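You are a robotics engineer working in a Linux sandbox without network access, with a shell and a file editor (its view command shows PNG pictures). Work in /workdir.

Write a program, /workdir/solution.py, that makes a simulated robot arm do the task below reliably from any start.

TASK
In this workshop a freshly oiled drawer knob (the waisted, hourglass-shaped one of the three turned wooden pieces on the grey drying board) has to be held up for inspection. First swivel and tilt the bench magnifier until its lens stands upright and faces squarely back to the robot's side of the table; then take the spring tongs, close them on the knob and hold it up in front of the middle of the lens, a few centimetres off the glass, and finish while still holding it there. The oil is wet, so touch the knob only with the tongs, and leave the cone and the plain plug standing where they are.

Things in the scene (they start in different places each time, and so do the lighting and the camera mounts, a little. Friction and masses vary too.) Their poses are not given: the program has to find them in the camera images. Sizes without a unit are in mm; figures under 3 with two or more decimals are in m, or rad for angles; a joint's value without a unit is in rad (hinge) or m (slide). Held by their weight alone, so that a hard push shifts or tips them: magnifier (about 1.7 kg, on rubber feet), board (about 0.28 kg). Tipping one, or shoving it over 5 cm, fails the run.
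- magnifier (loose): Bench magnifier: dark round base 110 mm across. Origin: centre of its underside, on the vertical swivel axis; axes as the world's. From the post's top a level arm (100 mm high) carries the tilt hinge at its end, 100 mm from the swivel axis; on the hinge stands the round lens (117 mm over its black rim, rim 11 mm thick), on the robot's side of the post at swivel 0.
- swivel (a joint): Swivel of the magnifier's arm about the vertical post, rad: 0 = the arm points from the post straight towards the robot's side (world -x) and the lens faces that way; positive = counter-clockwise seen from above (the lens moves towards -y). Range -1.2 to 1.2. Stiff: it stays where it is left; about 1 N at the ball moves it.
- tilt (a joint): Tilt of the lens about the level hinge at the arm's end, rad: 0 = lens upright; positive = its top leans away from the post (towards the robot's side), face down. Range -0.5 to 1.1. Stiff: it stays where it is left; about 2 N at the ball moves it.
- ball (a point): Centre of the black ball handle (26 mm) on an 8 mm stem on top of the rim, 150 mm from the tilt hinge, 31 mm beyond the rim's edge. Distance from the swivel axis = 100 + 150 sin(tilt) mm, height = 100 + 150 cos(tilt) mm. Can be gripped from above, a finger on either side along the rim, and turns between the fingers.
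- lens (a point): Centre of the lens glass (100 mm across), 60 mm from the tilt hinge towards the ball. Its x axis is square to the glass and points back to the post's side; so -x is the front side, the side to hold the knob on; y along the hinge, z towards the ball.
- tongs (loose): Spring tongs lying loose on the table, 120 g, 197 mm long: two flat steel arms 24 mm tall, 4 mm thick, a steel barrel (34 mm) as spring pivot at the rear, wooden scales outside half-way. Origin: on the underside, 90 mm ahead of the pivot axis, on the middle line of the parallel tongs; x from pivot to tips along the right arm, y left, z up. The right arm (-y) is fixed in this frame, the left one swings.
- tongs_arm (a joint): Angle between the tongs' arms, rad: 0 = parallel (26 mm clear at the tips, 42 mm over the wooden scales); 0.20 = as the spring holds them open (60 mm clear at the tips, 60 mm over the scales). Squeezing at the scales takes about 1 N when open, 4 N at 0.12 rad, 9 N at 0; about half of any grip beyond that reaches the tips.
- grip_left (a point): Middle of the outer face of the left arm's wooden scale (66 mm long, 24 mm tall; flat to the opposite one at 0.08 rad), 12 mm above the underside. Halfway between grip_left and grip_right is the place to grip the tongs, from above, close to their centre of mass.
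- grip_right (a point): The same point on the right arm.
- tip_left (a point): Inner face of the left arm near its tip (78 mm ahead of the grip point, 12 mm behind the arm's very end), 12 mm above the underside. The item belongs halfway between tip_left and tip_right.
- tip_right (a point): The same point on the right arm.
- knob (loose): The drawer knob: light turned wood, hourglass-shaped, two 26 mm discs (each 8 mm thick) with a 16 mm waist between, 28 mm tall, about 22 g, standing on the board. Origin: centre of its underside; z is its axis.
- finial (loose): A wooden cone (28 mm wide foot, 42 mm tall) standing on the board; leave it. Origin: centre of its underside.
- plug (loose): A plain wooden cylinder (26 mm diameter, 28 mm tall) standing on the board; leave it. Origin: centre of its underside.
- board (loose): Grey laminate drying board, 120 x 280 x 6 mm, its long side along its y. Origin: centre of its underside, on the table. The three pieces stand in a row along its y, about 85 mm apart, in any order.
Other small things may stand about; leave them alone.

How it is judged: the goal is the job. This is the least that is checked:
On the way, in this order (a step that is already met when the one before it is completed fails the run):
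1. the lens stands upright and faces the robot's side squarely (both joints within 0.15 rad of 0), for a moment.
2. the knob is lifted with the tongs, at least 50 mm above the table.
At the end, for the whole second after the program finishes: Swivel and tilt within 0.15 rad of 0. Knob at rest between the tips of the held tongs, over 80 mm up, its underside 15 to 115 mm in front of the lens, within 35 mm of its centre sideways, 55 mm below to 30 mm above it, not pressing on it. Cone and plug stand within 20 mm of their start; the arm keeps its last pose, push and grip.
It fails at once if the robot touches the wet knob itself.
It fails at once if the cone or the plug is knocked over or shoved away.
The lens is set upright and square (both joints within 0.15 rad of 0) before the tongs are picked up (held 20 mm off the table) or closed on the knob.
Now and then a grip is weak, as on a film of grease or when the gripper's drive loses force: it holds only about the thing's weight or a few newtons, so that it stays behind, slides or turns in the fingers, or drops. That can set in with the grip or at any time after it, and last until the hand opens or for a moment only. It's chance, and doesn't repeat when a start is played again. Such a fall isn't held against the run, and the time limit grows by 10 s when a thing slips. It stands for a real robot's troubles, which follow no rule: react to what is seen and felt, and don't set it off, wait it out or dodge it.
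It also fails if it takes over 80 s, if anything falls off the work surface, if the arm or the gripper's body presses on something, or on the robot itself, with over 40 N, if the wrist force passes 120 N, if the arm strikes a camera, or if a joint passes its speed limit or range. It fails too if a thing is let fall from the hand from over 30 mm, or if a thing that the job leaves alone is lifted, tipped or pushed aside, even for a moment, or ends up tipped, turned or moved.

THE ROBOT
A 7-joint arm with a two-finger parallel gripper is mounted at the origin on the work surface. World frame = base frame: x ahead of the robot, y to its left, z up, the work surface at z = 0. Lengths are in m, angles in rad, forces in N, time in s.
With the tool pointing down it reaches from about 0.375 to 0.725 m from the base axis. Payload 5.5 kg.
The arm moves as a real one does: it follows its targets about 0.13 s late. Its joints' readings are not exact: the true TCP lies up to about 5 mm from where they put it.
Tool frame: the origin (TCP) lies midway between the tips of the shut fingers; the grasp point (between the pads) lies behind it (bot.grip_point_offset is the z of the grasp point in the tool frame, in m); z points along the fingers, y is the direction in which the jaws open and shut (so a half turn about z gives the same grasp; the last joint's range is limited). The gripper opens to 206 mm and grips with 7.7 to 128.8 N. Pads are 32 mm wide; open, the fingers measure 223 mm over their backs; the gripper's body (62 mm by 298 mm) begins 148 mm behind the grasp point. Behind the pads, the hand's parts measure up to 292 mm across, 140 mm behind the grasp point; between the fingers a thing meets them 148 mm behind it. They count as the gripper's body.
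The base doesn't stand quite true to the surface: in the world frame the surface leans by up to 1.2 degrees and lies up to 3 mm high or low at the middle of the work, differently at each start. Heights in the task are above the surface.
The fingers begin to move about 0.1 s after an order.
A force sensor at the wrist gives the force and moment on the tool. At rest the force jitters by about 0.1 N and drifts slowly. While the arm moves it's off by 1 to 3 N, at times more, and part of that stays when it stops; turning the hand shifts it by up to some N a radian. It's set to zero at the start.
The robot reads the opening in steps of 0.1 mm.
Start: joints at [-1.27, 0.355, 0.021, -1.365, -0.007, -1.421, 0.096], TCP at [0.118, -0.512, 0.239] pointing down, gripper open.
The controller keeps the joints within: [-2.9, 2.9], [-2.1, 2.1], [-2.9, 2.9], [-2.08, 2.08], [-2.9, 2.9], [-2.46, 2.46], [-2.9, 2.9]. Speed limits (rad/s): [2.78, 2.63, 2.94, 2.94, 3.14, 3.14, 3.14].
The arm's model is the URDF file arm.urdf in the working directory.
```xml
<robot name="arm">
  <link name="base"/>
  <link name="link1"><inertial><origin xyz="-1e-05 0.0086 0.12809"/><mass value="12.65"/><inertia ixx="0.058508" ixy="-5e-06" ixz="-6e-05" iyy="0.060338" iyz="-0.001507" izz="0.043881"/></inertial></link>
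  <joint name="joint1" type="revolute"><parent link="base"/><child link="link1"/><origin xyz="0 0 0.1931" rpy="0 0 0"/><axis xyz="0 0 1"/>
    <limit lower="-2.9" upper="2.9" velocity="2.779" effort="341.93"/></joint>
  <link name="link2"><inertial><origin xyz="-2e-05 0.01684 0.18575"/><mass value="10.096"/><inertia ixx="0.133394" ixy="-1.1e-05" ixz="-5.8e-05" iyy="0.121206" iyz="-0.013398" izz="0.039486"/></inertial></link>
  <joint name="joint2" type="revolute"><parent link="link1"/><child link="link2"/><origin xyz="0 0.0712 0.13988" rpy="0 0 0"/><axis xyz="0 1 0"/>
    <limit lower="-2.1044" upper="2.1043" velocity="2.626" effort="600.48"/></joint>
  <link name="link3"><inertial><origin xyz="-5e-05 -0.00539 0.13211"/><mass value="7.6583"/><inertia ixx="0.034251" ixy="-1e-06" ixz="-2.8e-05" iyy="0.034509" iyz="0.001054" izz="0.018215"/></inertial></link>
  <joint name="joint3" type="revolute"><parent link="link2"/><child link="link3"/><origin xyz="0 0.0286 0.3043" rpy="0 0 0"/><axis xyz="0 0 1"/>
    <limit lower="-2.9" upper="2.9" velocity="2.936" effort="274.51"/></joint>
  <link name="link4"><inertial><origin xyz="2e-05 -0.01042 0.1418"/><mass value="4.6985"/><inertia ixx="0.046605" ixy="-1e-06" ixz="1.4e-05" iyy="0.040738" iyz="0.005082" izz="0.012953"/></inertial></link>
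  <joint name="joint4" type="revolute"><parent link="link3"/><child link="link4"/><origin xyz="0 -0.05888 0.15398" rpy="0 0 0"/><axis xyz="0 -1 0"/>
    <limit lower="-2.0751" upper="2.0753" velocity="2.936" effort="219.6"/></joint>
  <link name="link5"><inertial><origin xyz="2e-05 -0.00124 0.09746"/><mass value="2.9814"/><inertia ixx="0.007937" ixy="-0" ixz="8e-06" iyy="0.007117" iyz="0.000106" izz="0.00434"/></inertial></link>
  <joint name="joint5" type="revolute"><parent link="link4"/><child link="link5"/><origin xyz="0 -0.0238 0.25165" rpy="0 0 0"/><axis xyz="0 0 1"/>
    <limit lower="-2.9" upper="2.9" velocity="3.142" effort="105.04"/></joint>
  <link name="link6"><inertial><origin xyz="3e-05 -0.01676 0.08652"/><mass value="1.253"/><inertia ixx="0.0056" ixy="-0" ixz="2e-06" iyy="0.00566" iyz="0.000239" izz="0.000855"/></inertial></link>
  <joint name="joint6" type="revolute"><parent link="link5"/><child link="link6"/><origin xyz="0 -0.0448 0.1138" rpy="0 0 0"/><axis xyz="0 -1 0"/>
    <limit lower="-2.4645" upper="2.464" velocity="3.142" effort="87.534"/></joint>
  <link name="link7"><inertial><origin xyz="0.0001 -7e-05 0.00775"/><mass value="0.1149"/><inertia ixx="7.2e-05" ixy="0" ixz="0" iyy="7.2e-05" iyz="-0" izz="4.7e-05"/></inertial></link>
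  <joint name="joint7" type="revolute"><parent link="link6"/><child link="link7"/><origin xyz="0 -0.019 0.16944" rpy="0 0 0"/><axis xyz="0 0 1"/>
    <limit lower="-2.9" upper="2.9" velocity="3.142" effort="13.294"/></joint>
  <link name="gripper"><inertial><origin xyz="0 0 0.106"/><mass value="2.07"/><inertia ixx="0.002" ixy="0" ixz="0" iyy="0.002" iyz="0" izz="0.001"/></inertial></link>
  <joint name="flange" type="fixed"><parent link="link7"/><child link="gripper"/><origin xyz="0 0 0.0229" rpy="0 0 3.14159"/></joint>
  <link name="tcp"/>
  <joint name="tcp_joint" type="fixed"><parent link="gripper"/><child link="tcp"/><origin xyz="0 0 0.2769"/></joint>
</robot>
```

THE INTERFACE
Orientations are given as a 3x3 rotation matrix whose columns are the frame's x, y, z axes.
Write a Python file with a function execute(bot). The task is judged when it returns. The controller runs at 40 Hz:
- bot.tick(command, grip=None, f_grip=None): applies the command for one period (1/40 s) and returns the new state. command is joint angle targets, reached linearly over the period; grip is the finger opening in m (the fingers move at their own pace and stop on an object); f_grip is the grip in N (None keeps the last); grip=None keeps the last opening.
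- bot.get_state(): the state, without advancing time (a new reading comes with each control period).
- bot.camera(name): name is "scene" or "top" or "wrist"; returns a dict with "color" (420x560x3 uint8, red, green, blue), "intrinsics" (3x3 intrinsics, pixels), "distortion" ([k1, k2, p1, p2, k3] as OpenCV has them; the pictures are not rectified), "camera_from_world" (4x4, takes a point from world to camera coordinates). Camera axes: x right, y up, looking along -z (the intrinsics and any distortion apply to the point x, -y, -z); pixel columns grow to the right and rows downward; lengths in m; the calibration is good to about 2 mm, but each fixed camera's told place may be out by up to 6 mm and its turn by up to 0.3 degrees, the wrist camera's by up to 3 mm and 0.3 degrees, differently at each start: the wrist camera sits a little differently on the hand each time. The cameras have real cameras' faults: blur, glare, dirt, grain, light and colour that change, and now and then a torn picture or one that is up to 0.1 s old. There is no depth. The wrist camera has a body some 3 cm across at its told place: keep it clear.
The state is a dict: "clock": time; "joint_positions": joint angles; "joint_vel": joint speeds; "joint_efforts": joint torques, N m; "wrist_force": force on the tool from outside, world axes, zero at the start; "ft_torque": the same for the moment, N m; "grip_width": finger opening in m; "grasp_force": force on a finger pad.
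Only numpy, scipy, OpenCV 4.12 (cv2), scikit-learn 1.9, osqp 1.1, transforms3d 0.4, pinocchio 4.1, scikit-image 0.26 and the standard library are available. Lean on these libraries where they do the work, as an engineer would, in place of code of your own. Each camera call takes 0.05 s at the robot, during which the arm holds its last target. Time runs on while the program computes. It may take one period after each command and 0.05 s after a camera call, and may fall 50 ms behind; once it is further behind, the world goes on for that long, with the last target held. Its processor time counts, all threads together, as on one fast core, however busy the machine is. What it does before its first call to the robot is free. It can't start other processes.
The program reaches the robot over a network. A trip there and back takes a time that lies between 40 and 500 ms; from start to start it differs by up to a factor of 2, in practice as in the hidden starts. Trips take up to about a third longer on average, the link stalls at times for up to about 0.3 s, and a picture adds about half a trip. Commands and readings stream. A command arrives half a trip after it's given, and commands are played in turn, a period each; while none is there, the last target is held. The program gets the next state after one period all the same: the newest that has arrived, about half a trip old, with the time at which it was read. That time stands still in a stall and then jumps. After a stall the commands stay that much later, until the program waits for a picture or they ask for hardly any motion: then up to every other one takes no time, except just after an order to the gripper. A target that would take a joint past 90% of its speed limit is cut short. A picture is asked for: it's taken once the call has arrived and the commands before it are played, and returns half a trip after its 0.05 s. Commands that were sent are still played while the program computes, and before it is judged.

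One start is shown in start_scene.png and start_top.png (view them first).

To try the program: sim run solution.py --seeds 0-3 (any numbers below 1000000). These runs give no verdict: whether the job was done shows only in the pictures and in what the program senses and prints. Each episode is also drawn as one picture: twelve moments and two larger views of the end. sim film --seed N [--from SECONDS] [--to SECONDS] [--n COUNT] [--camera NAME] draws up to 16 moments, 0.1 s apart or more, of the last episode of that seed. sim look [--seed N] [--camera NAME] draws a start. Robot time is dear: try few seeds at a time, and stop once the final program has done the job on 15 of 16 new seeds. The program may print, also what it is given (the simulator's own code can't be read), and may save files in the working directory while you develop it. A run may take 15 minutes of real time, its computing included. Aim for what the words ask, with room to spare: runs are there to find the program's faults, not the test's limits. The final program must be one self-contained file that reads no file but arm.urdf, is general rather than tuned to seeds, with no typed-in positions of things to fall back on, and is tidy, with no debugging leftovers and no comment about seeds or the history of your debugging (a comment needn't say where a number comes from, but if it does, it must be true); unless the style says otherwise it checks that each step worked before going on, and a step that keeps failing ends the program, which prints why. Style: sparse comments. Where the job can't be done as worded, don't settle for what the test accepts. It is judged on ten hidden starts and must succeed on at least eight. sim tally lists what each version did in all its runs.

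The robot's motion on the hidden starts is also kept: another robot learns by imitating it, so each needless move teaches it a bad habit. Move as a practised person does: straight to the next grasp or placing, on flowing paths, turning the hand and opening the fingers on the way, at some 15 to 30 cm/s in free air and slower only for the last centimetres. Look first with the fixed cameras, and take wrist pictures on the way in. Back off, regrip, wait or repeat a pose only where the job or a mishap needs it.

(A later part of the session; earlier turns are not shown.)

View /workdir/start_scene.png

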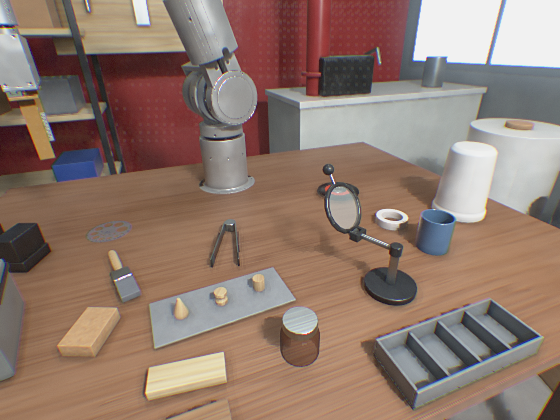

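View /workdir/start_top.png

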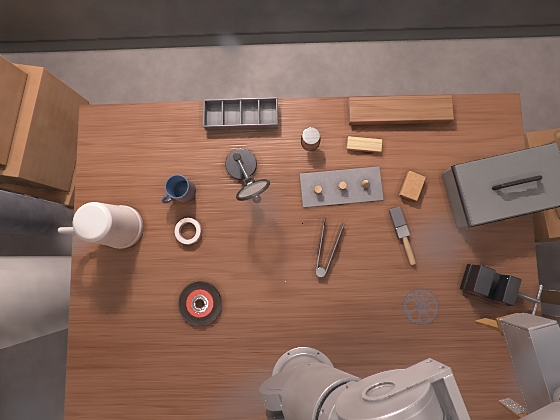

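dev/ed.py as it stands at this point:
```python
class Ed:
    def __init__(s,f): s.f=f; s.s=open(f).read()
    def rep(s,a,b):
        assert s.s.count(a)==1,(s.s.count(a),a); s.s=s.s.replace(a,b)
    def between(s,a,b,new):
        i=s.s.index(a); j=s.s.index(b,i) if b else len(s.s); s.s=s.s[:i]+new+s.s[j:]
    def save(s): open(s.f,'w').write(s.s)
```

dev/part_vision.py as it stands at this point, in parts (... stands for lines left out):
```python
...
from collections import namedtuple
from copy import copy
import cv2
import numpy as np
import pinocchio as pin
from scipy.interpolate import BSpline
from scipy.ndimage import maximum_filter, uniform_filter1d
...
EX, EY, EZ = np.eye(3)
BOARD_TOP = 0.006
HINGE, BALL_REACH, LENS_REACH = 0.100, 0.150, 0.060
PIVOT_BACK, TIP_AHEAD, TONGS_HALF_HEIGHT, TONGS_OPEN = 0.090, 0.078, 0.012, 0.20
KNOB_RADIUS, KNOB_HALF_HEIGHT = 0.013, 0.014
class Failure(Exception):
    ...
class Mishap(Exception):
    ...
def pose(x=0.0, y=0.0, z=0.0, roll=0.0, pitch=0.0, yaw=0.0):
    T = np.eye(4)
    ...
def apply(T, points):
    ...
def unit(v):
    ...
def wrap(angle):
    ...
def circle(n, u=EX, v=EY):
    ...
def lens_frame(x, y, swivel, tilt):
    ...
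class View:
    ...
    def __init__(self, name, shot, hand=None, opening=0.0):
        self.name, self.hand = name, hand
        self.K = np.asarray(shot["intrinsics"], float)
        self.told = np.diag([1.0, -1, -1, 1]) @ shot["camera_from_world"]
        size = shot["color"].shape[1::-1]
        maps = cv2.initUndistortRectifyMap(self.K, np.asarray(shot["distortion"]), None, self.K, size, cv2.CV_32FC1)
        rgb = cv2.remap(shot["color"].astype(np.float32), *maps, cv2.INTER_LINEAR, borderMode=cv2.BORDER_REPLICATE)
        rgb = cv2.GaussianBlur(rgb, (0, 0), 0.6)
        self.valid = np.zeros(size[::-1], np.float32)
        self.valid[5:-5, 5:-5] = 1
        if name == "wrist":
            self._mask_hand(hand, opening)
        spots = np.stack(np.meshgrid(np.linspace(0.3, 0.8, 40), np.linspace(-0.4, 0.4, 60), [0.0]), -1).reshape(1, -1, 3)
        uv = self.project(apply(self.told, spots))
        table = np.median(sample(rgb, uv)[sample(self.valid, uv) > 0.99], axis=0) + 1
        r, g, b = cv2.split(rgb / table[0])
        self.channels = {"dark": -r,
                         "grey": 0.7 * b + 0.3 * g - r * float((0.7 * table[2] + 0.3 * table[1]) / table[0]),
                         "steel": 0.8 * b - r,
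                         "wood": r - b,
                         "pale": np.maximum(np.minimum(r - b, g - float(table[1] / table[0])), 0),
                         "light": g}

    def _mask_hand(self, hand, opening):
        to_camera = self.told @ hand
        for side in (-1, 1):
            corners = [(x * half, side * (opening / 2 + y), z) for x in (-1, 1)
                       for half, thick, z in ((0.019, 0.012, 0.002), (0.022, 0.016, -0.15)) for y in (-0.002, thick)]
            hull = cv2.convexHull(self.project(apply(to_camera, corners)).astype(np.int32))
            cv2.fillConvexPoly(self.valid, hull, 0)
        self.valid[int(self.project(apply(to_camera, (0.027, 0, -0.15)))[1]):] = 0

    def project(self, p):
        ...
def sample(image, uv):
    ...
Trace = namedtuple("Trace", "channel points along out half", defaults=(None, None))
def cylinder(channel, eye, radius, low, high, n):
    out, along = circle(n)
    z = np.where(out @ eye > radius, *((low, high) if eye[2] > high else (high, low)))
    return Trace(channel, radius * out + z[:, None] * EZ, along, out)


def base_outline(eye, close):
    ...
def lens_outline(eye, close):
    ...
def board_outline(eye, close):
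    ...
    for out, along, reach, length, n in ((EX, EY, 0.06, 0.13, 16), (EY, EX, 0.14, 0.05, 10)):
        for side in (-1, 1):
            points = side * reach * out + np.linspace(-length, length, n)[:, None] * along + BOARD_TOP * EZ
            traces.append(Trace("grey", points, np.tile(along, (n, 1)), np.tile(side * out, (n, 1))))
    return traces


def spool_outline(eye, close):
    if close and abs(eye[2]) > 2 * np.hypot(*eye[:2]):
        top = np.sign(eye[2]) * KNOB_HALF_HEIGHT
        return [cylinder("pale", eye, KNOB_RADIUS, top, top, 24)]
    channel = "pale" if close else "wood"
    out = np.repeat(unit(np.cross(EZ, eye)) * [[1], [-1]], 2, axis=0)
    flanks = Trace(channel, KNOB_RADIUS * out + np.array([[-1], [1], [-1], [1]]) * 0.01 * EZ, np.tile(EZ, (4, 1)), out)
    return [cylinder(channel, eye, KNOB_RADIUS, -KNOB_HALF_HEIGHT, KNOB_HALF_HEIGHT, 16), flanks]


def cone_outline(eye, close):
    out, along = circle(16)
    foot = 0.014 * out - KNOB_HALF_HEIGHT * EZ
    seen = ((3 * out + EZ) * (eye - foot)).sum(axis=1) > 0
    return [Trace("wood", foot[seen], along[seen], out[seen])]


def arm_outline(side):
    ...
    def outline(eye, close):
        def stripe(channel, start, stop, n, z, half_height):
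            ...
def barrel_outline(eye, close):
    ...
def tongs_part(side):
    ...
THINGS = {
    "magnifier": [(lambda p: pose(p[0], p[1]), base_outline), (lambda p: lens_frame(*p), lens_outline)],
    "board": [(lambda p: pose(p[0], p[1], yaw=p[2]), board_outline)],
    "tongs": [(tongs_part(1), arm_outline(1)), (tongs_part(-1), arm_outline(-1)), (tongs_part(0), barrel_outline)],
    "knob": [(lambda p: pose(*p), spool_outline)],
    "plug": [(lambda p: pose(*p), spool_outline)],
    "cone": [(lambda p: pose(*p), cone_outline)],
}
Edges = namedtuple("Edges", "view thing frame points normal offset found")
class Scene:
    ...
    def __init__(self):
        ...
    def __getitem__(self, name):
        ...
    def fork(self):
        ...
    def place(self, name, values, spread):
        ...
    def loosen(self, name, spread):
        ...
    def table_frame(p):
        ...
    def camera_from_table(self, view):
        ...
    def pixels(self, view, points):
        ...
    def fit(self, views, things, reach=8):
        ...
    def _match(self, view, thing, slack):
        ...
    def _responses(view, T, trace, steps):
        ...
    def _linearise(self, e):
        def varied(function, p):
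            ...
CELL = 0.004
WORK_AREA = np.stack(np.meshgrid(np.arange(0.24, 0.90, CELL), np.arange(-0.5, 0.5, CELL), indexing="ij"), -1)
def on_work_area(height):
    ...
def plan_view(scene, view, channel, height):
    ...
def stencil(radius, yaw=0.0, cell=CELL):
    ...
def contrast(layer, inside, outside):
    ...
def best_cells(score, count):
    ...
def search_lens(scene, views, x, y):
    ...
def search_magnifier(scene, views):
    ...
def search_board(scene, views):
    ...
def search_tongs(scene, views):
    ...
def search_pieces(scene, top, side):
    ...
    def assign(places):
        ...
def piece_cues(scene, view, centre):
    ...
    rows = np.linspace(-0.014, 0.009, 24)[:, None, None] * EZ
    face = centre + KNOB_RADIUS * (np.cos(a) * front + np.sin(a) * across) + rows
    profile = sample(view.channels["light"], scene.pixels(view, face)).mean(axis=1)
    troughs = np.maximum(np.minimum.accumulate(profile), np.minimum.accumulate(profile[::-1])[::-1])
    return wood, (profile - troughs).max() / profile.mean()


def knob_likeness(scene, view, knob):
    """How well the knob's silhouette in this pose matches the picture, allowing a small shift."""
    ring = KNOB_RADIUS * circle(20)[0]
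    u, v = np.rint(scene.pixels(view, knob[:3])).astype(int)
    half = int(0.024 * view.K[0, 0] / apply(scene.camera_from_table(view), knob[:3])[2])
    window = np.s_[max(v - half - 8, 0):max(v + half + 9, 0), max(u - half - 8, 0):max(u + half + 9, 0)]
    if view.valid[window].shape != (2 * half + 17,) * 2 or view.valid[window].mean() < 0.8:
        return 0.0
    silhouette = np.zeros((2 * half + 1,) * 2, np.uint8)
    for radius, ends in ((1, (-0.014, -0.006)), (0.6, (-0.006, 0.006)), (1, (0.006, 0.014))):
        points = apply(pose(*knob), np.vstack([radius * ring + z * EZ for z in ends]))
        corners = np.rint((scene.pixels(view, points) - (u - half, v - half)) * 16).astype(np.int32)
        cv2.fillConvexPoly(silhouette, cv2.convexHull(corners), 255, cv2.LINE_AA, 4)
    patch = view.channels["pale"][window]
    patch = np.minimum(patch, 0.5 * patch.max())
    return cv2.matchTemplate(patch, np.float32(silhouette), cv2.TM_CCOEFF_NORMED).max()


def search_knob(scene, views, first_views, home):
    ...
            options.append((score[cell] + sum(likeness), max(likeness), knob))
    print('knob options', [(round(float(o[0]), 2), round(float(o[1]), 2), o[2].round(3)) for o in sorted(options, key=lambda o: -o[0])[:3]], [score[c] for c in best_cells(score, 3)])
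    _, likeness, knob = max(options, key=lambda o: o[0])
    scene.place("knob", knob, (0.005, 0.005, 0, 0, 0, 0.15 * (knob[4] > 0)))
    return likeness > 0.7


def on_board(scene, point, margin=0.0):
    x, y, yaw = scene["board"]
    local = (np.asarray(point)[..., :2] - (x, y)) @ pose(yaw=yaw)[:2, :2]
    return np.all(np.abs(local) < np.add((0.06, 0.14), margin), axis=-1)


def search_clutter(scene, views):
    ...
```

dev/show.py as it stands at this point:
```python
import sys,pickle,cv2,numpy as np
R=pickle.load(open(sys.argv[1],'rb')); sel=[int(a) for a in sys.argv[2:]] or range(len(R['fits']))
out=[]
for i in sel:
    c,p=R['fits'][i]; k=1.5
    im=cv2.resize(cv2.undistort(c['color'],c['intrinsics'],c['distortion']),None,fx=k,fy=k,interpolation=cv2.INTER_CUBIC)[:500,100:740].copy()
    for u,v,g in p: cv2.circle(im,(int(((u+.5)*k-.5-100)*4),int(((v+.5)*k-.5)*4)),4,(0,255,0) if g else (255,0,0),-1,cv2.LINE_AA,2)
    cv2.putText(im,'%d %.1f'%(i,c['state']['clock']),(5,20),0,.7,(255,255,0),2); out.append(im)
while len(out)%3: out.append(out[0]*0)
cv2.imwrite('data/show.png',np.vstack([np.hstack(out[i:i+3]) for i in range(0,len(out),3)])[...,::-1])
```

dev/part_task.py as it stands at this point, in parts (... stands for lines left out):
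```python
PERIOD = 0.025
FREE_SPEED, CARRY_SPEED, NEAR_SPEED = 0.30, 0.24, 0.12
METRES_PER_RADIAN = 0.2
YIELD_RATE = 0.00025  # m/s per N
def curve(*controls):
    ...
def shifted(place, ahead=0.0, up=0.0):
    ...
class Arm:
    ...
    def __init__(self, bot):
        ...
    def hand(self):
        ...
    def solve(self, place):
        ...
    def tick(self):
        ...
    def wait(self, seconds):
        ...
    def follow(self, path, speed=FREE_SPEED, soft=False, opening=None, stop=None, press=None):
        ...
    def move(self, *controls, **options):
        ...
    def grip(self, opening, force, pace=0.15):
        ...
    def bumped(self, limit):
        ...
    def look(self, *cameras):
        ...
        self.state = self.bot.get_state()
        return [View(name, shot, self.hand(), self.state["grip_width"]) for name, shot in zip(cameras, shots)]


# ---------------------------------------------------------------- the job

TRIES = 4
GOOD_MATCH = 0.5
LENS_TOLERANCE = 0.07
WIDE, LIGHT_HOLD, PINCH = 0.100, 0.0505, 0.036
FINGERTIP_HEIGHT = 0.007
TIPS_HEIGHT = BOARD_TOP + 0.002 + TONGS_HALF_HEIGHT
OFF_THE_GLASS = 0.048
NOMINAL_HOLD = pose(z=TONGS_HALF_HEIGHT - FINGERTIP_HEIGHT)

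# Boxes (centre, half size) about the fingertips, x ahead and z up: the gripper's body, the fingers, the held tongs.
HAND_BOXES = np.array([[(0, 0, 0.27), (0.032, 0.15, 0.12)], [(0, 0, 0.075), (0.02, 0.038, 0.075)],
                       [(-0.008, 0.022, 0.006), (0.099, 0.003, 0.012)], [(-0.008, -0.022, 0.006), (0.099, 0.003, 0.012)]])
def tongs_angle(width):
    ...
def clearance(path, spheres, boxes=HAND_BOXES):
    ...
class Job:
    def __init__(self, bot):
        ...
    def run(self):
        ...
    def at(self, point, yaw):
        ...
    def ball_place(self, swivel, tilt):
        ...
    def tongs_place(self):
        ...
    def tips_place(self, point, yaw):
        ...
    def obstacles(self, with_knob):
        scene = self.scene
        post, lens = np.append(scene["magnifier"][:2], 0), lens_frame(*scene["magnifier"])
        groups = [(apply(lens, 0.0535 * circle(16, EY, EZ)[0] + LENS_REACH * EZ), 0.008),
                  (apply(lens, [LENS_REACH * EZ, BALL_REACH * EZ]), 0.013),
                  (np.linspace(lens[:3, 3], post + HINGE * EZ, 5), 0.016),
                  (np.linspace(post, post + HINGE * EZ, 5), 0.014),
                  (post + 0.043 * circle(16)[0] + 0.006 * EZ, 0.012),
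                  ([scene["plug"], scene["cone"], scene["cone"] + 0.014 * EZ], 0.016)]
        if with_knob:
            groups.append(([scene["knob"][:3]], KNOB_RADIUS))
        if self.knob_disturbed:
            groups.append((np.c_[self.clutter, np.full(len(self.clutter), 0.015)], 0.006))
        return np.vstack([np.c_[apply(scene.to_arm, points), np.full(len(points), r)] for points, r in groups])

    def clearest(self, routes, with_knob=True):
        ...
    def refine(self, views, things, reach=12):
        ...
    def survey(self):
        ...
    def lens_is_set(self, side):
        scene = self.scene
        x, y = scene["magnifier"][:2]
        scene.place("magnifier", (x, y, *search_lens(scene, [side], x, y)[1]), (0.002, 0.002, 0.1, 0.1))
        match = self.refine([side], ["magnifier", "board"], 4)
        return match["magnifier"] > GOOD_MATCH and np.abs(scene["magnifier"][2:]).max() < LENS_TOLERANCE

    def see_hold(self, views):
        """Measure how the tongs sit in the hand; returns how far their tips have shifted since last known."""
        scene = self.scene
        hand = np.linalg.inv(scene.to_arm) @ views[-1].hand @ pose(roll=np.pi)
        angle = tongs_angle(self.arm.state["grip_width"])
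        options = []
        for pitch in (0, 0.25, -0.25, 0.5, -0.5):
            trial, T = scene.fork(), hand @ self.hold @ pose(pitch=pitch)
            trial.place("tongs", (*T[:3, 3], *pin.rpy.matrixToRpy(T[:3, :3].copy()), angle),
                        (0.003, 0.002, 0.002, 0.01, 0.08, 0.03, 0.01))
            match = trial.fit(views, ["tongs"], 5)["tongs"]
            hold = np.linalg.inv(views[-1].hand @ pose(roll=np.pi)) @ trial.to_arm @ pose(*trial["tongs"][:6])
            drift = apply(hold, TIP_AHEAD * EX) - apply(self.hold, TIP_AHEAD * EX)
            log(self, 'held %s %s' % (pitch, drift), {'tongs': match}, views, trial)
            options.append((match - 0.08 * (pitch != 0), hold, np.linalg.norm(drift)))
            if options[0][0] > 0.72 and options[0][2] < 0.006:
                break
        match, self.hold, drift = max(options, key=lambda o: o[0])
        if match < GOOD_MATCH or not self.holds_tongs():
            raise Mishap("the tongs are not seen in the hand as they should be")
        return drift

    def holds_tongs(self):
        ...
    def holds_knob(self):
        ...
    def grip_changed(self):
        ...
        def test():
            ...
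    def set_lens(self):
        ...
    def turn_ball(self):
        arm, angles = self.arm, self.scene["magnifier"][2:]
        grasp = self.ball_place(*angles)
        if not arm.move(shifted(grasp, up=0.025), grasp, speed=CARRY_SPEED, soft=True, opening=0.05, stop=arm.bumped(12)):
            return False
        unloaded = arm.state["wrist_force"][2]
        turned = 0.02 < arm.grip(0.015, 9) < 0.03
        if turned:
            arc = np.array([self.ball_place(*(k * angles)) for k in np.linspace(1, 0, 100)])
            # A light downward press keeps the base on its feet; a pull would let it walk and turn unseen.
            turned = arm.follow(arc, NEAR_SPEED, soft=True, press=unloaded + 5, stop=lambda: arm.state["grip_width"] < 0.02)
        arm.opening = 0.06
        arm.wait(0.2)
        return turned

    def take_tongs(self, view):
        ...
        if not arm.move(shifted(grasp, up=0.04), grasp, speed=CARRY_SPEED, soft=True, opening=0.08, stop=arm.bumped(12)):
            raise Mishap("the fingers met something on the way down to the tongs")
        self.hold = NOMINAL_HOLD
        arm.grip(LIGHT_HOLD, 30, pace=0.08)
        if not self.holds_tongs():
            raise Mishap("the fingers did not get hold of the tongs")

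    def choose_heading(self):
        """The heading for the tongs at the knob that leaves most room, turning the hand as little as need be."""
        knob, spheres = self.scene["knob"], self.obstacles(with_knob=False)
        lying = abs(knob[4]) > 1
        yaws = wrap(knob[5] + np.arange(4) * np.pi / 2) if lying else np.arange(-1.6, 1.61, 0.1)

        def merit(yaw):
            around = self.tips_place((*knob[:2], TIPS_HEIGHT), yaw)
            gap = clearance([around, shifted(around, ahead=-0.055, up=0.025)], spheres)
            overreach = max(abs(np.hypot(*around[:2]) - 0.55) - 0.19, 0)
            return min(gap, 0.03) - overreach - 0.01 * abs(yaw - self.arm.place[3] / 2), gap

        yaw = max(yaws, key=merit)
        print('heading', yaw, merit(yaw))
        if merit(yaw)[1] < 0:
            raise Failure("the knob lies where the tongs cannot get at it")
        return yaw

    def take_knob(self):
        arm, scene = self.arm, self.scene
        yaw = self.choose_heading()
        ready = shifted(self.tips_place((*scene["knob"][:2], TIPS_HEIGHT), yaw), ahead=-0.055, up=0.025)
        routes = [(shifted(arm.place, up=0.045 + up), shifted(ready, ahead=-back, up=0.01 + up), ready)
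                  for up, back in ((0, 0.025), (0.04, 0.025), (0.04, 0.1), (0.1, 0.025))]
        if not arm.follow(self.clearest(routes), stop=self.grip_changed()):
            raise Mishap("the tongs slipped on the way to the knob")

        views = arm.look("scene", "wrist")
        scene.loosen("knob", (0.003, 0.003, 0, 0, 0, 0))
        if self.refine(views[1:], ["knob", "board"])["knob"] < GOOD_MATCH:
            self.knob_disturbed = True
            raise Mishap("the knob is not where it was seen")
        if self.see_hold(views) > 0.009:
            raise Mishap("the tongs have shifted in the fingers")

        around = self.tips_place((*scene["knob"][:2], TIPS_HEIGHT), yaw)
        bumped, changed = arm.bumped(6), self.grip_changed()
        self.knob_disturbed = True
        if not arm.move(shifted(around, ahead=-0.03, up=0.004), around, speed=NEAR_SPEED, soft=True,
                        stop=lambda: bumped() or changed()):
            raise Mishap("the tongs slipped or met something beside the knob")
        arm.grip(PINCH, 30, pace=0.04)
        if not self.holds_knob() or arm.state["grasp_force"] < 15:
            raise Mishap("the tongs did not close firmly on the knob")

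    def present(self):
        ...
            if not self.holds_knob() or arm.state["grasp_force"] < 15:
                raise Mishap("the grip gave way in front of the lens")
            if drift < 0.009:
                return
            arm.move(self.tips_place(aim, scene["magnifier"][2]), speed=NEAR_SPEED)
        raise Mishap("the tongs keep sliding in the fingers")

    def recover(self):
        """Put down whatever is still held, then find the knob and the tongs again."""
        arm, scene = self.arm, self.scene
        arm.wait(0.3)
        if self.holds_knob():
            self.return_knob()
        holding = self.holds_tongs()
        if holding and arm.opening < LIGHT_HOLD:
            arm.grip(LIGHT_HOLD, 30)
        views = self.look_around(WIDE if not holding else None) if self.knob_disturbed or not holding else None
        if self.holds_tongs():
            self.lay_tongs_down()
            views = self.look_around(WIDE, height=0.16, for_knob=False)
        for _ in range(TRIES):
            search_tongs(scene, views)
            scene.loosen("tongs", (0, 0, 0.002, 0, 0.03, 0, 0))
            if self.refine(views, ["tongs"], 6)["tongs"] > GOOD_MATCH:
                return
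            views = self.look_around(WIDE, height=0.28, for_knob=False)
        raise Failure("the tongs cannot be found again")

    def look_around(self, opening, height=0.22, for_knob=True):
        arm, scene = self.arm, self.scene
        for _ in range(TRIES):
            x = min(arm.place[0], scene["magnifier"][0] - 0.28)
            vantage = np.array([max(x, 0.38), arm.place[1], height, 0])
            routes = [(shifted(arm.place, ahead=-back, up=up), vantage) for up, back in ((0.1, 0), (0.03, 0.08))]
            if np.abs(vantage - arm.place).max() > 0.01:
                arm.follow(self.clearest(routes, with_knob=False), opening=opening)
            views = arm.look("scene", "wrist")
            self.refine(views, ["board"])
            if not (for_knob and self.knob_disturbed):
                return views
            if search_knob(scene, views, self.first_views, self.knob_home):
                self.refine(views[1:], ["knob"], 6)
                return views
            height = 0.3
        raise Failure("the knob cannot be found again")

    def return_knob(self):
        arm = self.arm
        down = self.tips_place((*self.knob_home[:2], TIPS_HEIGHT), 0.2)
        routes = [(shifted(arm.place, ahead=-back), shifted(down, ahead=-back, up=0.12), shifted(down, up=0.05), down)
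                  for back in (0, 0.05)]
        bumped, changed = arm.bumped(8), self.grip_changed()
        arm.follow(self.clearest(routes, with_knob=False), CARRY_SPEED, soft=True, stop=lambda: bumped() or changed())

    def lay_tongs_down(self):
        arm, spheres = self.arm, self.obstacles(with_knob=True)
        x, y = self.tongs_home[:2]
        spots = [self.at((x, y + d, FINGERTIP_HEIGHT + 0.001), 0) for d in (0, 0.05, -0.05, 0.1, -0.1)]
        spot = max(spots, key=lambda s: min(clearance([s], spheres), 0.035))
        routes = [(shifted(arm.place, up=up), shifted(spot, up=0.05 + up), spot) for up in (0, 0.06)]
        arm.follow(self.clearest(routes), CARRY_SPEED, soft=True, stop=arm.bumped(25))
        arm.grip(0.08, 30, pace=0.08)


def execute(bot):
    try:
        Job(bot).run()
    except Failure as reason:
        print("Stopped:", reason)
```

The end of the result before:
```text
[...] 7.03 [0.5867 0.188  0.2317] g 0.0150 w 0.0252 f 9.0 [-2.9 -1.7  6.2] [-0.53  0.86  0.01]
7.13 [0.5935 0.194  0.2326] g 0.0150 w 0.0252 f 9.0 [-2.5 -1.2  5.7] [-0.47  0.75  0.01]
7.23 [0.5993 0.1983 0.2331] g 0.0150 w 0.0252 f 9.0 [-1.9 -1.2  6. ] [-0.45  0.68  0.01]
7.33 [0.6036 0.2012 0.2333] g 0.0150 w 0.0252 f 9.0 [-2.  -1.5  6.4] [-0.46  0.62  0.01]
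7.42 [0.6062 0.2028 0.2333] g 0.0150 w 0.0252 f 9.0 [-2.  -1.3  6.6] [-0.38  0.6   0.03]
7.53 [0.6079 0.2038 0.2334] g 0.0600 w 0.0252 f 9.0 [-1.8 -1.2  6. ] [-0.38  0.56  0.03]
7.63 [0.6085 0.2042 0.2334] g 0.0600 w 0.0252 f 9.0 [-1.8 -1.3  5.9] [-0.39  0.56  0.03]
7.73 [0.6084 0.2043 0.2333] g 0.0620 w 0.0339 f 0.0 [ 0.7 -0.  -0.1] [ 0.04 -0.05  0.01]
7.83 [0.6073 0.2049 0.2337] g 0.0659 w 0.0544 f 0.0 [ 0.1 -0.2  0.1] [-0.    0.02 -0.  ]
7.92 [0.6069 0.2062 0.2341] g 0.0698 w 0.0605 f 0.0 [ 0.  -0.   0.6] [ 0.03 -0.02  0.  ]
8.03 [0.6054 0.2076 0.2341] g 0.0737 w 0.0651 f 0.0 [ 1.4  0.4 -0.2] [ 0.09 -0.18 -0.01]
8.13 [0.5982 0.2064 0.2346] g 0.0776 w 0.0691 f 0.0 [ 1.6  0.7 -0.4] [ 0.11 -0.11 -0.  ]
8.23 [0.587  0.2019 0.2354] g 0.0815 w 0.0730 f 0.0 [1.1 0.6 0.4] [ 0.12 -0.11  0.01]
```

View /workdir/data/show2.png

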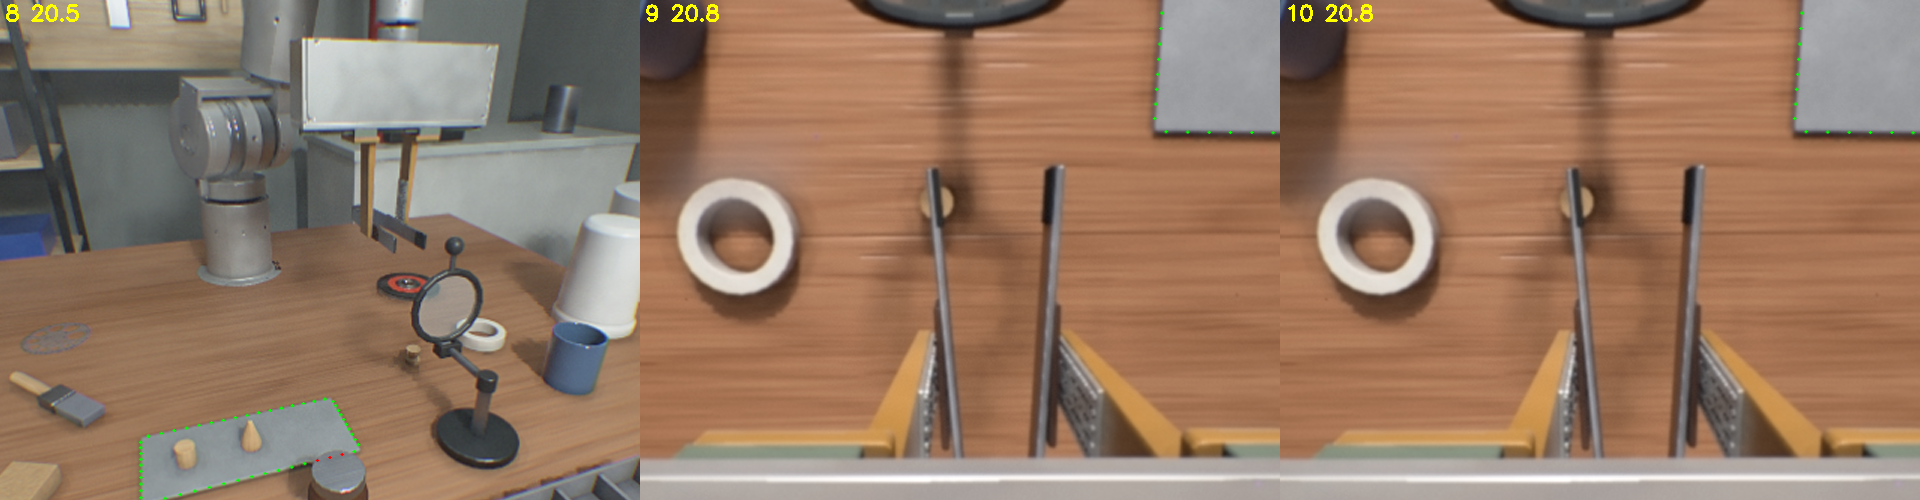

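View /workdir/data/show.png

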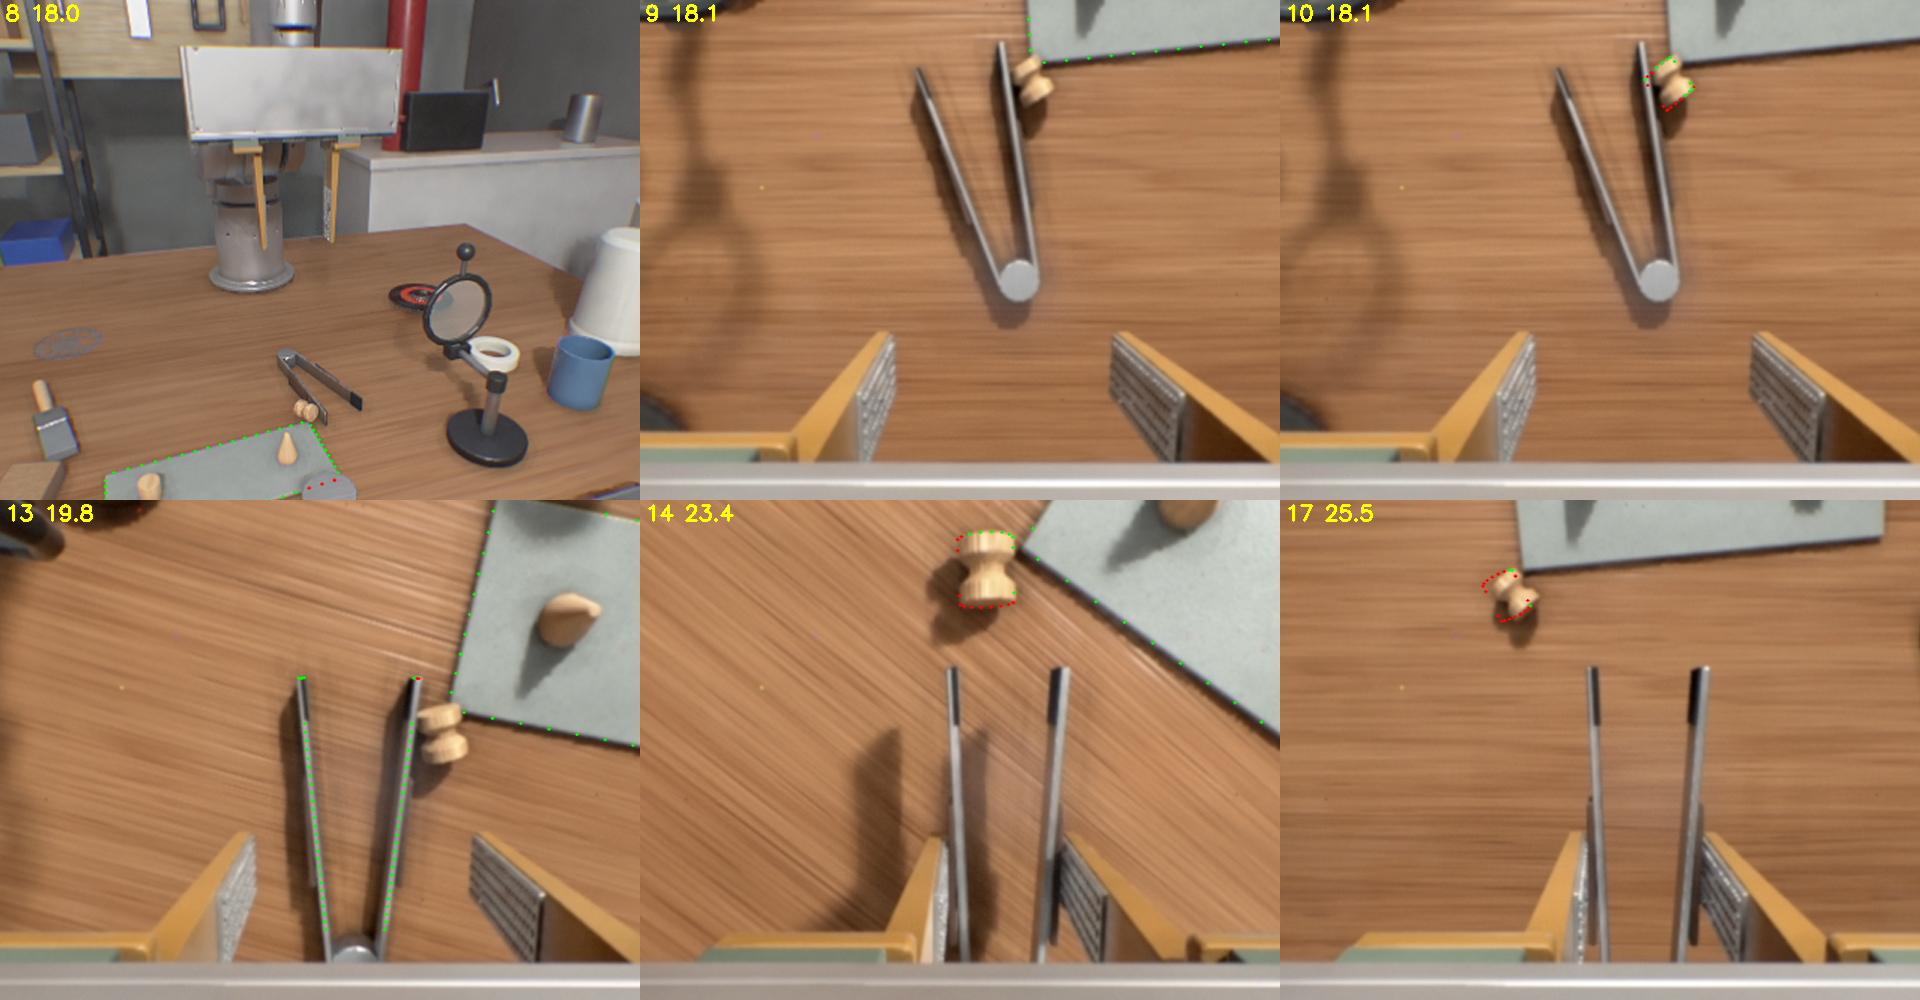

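```bash
cd /workdir; python3 - <<'E'
import sys; sys.path.insert(0,'dev')
from ed import Ed
e=Ed('dev/part_vision.py')
e.rep('''        self.channels = {''','''        blend = float((table[1] - table[2]) / (table[0] - table[2]))
        yellow = np.minimum(g - blend * r - (1 - blend) * b, 0.4 * (r - b))
        self.channels = {''')
e.rep('''"pale": np.maximum(np.minimum(r - b, g - float(table[1] / table[0])), 0),''','''"yellow": np.maximum(cv2.GaussianBlur(yellow / (g + 0.15), (0, 0), 0.8), 0),''')
e.save()
E
cat > dev/off4.py <<'E'
import sys,pickle,glob; sys.path.insert(0,'dev')
from part_vision import *
out=[]
for f,ii in (('010246',(8,9)),('033895',(8,9,14)),('010726',(1,5,7)),('016842',(0,1,5)),('003159',(1,))):
    R=pickle.load(open(f'data/r_{f}.pkl','rb'))
    for i in ii:
        c=R['fits'][i][0]; v=View(c['name'],c,*c['args'])
        out.append(np.clip(v.channels['yellow']*1600,0,255).astype(np.uint8)[:340,60:500])
cv2.imwrite('data/show.png',np.vstack([np.hstack(out[i:i+4]) for i in (0,4,8)]))
E
python3 dev/off4.py
```

View /workdir/data/show.png

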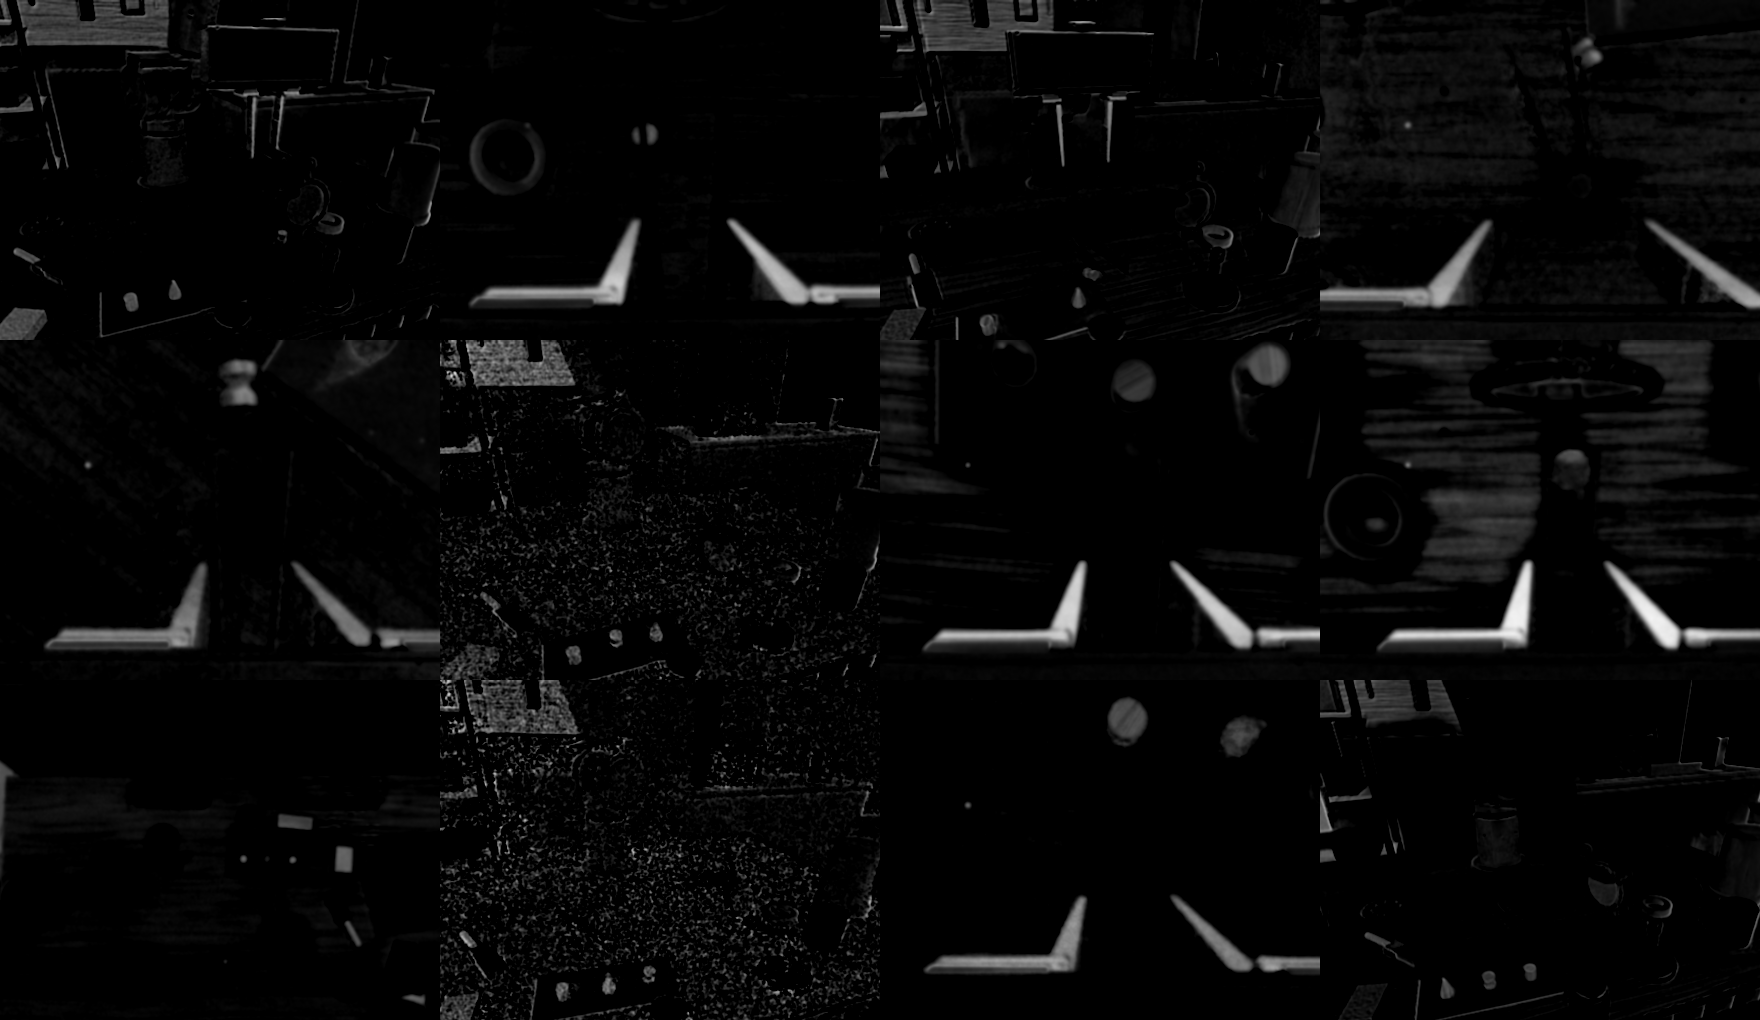

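```bash
cd /workdir; python3 - <<'E'
import sys; sys.path.insert(0,'dev')
from ed import Ed
e=Ed('dev/part_vision.py')
e.between('        blend = float','    def _mask_hand','''        pale = np.maximum(np.minimum(r - b, g - float(table[1] / table[0])), 0)
        blend = float((table[1] - table[2]) / (table[0] - table[2]))
        yellow = np.maximum(np.minimum(g - blend * r - (1 - blend) * b, 0.4 * (r - b)) / (g + 0.15), 0)
        self.channels = {"dark": -r,
                         "light": g,
                         "grey": 0.7 * b + 0.3 * g - r * float((0.7 * table[2] + 0.3 * table[1]) / table[0]),
                         "steel": 0.8 * b - r,
                         "wood": r - b,
                         "pale": pale,
                         "knob": (np.minimum(pale, 0.25) + 4 * yellow) * self.valid}

''')
e.between('def spool_outline','def cone_outline','''def spool_outline(eye, close):
    if close:
        return [cylinder("pale", eye, KNOB_RADIUS, KNOB_HALF_HEIGHT, KNOB_HALF_HEIGHT, 24)]
    out = np.repeat(unit(np.cross(EZ, eye)) * [[1], [-1]], 2, axis=0)
    flanks = Trace("wood", KNOB_RADIUS * out + np.array([[-1], [1], [-1], [1]]) * 0.01 * EZ, np.tile(EZ, (4, 1)), out)
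    return [cylinder("wood", eye, KNOB_RADIUS, -KNOB_HALF_HEIGHT, KNOB_HALF_HEIGHT, 16), flanks]


''')
e.rep('''    z = np.where(out @ eye > radius, *((low, high) if eye[2] > high else (high, low)))
''','''    z = np.where(out @ eye > radius, low, high)
''')
e.between('def knob_likeness','def on_board','''def match_knob(scene, view, spot):
    """The standing or lying pose near a spot whose silhouette best matches the picture, with its likeness."""
    floor = BOARD_TOP if on_board(scene, spot) else 0.0
    poses = [(floor + KNOB_HALF_HEIGHT, 0, 0, 0)]
    poses += [(floor + KNOB_RADIUS, 0, np.pi / 2, yaw) for yaw in np.arange(0, np.pi, np.pi / 18)]
    ring, options = KNOB_RADIUS * circle(20)[0], []
    for knob in (np.array([*spot, *p]) for p in poses):
        centre, *beside = scene.pixels(view, knob[:3] + 0.001 * np.array([0 * EX, EX, EY]))
        per_metre = np.transpose(beside - centre) / 0.001
        half, slack = (int(size * np.linalg.norm(per_metre[:, 0])) for size in (0.023, 0.016))
        silhouette = np.zeros((2 * half + 1,) * 2, np.uint8)
        sides = 110 if knob[4] == 0 else 255
        for radius, ends, shade in ((1, (-0.014, -0.006), sides), (0.62, (-0.006, 0.006), sides),
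                                    (1, (0.006, 0.014), sides), (1, (0.014,), 255)):
            points = apply(pose(*knob), np.vstack([radius * ring + z * EZ for z in ends]))
            corners = np.rint((scene.pixels(view, points) - centre + half) * 16).astype(np.int32)
            cv2.fillConvexPoly(silhouette, cv2.convexHull(corners), shade, cv2.LINE_8, 4)
        patch = cv2.getRectSubPix(view.channels["knob"], (2 * (half + slack) + 1,) * 2, tuple(map(float, centre)))
        likeness = cv2.matchTemplate(patch, cv2.GaussianBlur(np.float32(silhouette), (0, 0), 1), cv2.TM_CCOEFF_NORMED)
        _, best, _, shift = cv2.minMaxLoc(likeness)
        knob[:2] += np.linalg.solve(per_metre, np.subtract(shift, slack))
        options.append((best, knob))
    print('  match', np.array([o[0] for o in options]).round(2))
    return max(options, key=lambda o: o[0])


def search_knob(scene, view, first_views, home):
    """Look for a dropped or nudged knob: a small spot of light wood where there was none, or at its old place."""
    layer = cv2.blur(plan_view(scene, view, "knob", 0.018), (4, 4))
    cells = np.float32(np.moveaxis(np.indices(layer.shape), 0, -1))
    ring = np.float32(0.028 / CELL * circle(12)[0][:, :2])
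    score = layer - np.max([sample(layer, (cells + step)[..., ::-1]) for step in ring], axis=0)
    before = cv2.dilate(np.minimum(*(plan_view(scene, v, "pale", 0.015) for v in first_views)), np.ones((7, 7), np.uint8))
    score -= 2 * before * (np.linalg.norm(WORK_AREA - home[:2], axis=2) > 0.04)
    options = [match_knob(scene, view, WORK_AREA[cell]) for cell in best_cells(score, 4) if score[cell] > 0.05]
    print('knob options', options, [score[c] for c in best_cells(score, 4)])
    options = [o for o in options if all(np.linalg.norm(o[1][:2] - scene[other][:2]) > 0.02 for other in ("cone", "plug"))]
    return max(options, key=lambda o: o[0], default=(0.0, None))


''')
e.save()

e=Ed('dev/part_task.py')
e.rep('GOOD_MATCH = 0.5\n','GOOD_MATCH, GOOD_LIKENESS = 0.5, 0.7\n')
e.rep('''            arc = np.array([self.ball_place(*(k * angles)) for k in np.linspace(1, 0, 100)])
''','''            arc = np.array([self.ball_place(*a) for a in np.linspace(angles, -SPRING_BACK * np.sign(angles), 100)])
''')
e.rep('LENS_TOLERANCE = 0.07\n','LENS_TOLERANCE, SPRING_BACK = 0.07, 0.02\n')
e.between('        scene.loosen("knob", (0.003','        if self.see_hold(views) >','''        self.see_knob(views[1])
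''')
e.rep('''        around = self.tips_place((*scene["knob"][:2], TIPS_HEIGHT), yaw)
        bumped''','''        if self.knob_disturbed:
            yaw = self.choose_heading(yaw)
        around = self.tips_place((*scene["knob"][:2], TIPS_HEIGHT), yaw)
        bumped''')
e.rep('yaw = self.choose_heading()','yaw = self.choose_heading(arm.place[3] / 2)')
e.rep('def choose_heading(self):','def choose_heading(self, preferred):')
e.rep('abs(yaw - self.arm.place[3] / 2)','abs(yaw - preferred)')
e.rep('''leaves most room, turning the hand as little as need be."""''','''leaves enough room and lies nearest the preferred one."""''')
e.rep('''    def see_hold(self''','''    def accept_knob(self, likeness, knob):
        if likeness > GOOD_LIKENESS:
            self.scene.place("knob", knob, (0.002, 0.002, 0, 0, 0, 0))
        return likeness > GOOD_LIKENESS

    def see_knob(self, view):
        scene = self.scene
        scene.loosen("knob", (0.003, 0.003, 0, 0, 0, 0))
        match = self.refine([view], ["board"] if self.knob_disturbed else ["board", "knob"])
        if match.get("knob", 0) < GOOD_MATCH and not self.accept_knob(*match_knob(scene, view, scene["knob"][:2])):
            self.knob_disturbed = True
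            raise Mishap("the knob is not where it was seen")

    def see_hold(self''')
e.between('    def recover(self)','    def return_knob','''    def recover(self):
        """Put down whatever is still held, then find the tongs and the knob again."""
        arm, scene = self.arm, self.scene
        arm.wait(0.3)
        if self.holds_knob():
            self.return_knob()
        if self.holds_tongs():
            arm.grip(LIGHT_HOLD, 30)
            self.lay_tongs_down()
        tongs_found, knob_found = False, not self.knob_disturbed
        x, y = self.tongs_home[0], arm.place[1]
        between = (scene["magnifier"][1] + self.knob_home[1]) / 2
        for vantage in ((x, y, 0.2, 0), (x + 0.1, between, 0.32, 0), (x - 0.04, between, 0.32, 0), (x + 0.16, y, 0.32, 0)):
            views = self.look_from(np.array(vantage), WIDE)
            if not tongs_found:
                search_tongs(scene, views)
                scene.loosen("tongs", (0, 0, 0.002, 0, 0.03, 0, 0))
                tongs_found = self.refine(views, ["tongs"], 6)["tongs"] > GOOD_MATCH
            knob_found = knob_found or self.accept_knob(*search_knob(scene, views[1], self.first_views, self.knob_home))
            if tongs_found and knob_found:
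                return
        raise Failure(f"the {'knob' if tongs_found else 'tongs'} cannot be found again")

    def look_from(self, vantage, opening=None):
        arm = self.arm
        routes = [(shifted(arm.place, ahead=-back, up=up), vantage) for up, back in ((0.06, 0), (0.14, 0), (0.03, 0.08))]
        arm.follow(self.clearest(routes, with_knob=False), opening=opening)
        views = arm.look("scene", "wrist")
        self.refine(views, ["board"])
        return views

''')
e.between('    def lay_tongs_down','\n\ndef execute','''    def lay_tongs_down(self):
        arm = self.arm
        x, y = self.tongs_home[:2]
        if self.knob_disturbed:
            view = self.look_from(self.at((x - 0.03, y, 0.15), 0))[1]
            self.accept_knob(*search_knob(self.scene, view, self.first_views, self.knob_home))
        spheres = self.obstacles(with_knob=True)
        spots = [self.at((x, y + d, FINGERTIP_HEIGHT + 0.001), 0) for d in (0, 0.05, -0.05, 0.1, -0.1)]
        spot = max(spots, key=lambda s: min(clearance([s], spheres), 0.035))
        routes = [(shifted(arm.place, ahead=-0.03, up=up), shifted(spot, up=0.05 + up), spot) for up in (0, 0.06)]
        arm.follow(self.clearest(routes), CARRY_SPEED, soft=True, stop=arm.bumped(25))
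        arm.grip(0.08, 30, pace=0.08)
''')
e.save()
E
cat > dev/off5.py <<'E'
import sys,pickle,glob; sys.path.insert(0,'dev')
from part_vision import *
np.set_printoptions(precision=3,suppress=True,linewidth=200)
V=lambda c:View(c['name'],c,*c['args'])
import io,contextlib
for f in sorted(glob.glob('data/r_*')):
    R=pickle.load(open(f,'rb')); S=R['shots']; sc=Scene(); vs=[V(c) for c in S[:2]]
    search_magnifier(sc,vs);search_board(sc,vs);sc.fit(vs,['magnifier','board'],4)
    with contextlib.redirect_stdout(io.StringIO()): search_pieces(sc,*vs)
    home=sc['knob']; first=True
    for c in S[2:]:
        if c['name']!='wrist': continue
        v=V(c); sc.loosen('wrist',[.001]*3+[.002]*3); sc.fit([v],['board'],12)
        z=v.hand[2,3]; t=c['state']['clock']
        if z<.06 and first:
            first=False; sc.loosen('knob',(.003,.003,0,0,0,0)); sc.fit([v],['board','knob'],12)
            with contextlib.redirect_stdout(io.StringIO()): l,k=match_knob(sc,v,home[:2])
            print(f[7:13],'ready','%.2f'%l,(k-sc['knob'])[:2]*1e3,k[4])
        elif not first and f[7:13] in ('010246','033895'):
            with contextlib.redirect_stdout(io.StringIO()): r=search_knob(sc,v,vs,home)
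            print('   t %.1f'%t,v.hand[:3,3],r)
E
python3 dev/off5.py
```

```text
002605 ready 0.97 [0.541 0.197] 0.0
003159 ready 0.90 [ 0.804 -0.546] 0.0
006487 ready 0.96 [-0.495 -0.442] 0.0
010246 ready 0.98 [ 0.409 -0.363] 0.0
   t 20.8 [0.463 0.169 0.22 ] (0.6725773215293884, array([0.535, 0.205, 0.013, 0.   , 1.571, 1.745]))
   t 25.1 [0.441 0.006 0.159] (0.8988650441169739, array([0.536, 0.206, 0.014, 0.   , 0.   , 0.   ]))
   t 26.5 [0.443 0.011 0.094] (0.9089823365211487, array([0.535, 0.206, 0.014, 0.   , 0.   , 0.   ]))
   t 30.4 [ 0.504 -0.238  0.037] (0.0, None)
   t 32.5 [ 0.462 -0.239  0.219] (0.36720460653305054, array([ 0.344, -0.114,  0.013,  0.   ,  1.571,  0.873]))
   t 37.2 [0.437 0.004 0.159] (0.9035217761993408, array([0.537, 0.205, 0.014, 0.   , 0.   , 0.   ]))
   t 38.5 [0.44  0.007 0.094] (0.9104706645011902, array([0.536, 0.204, 0.014, 0.   , 0.   , 0.   ]))
010726 ready 0.92 [-0.183 -0.695] 0.0
016363 ready 0.97 [ 0.693 -0.024] 0.0
016633 ready 0.96 [ 0.668 -0.231] 0.0
016842 ready 0.98 [ 0.326 -0.012] 0.0
021638 ready 0.98 [0.835 0.206] 0.0
022001 ready 0.96 [ 0.873 -0.395] 0.0
029067 ready 0.98 [0.532 0.137] 0.0
033059 ready 0.97 [ 0.587 -0.324] 0.0
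033895 ready 0.96 [ 0.59  -0.143] 0.0
   t 18.1 [0.422 0.015 0.22 ] (0.8101503849029541, array([ 0.581, -0.023,  0.013,  0.   ,  1.571,  0.524]))
   t 19.8 [0.517 0.01  0.089] (0.7935279607772827, array([ 0.582, -0.025,  0.013,  0.   ,  1.571,  0.524]))
   t 23.4 [ 0.479 -0.108  0.038] (0.7673220634460449, array([ 0.578, -0.018,  0.013,  0.   ,  1.571,  0.698]))
   t 25.5 [ 0.423 -0.106  0.22 ] (0.7967754602432251, array([ 0.579, -0.018,  0.013,  0.   ,  1.571,  0.698]))
   t 29.4 [ 0.423 -0.112  0.159] (0.76854407787323, array([ 0.579, -0.017,  0.013,  0.   ,  1.571,  0.698]))
   t 30.7 [ 0.443 -0.113  0.089] (0.7589714527130127, array([ 0.578, -0.018,  0.014,  0.   ,  0.   ,  0.   ]))
   t 34.0 [ 0.458 -0.074  0.038] (0.7580282688140869, array([ 0.579, -0.018,  0.013,  0.   ,  1.571,  0.698]))
   t 36.0 [ 0.424 -0.073  0.22 ] (0.8345479369163513, array([ 0.579, -0.018,  0.013,  0.   ,  1.571,  0.698]))
   t 40.0 [ 0.423 -0.112  0.159] (0.7975926995277405, array([ 0.579, -0.017,  0.013,  0.   ,  1.571,  0.698]))
   t 41.3 [ 0.442 -0.113  0.089] (0.7684544324874878, array([ 0.578, -0.017,  0.013,  0.   ,  1.571,  0.698]))
   t 44.9 [ 0.491 -0.121  0.039] (0.761009931564331, array([ 0.58 , -0.018,  0.013,  0.   ,  1.571,  0.698]))
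```

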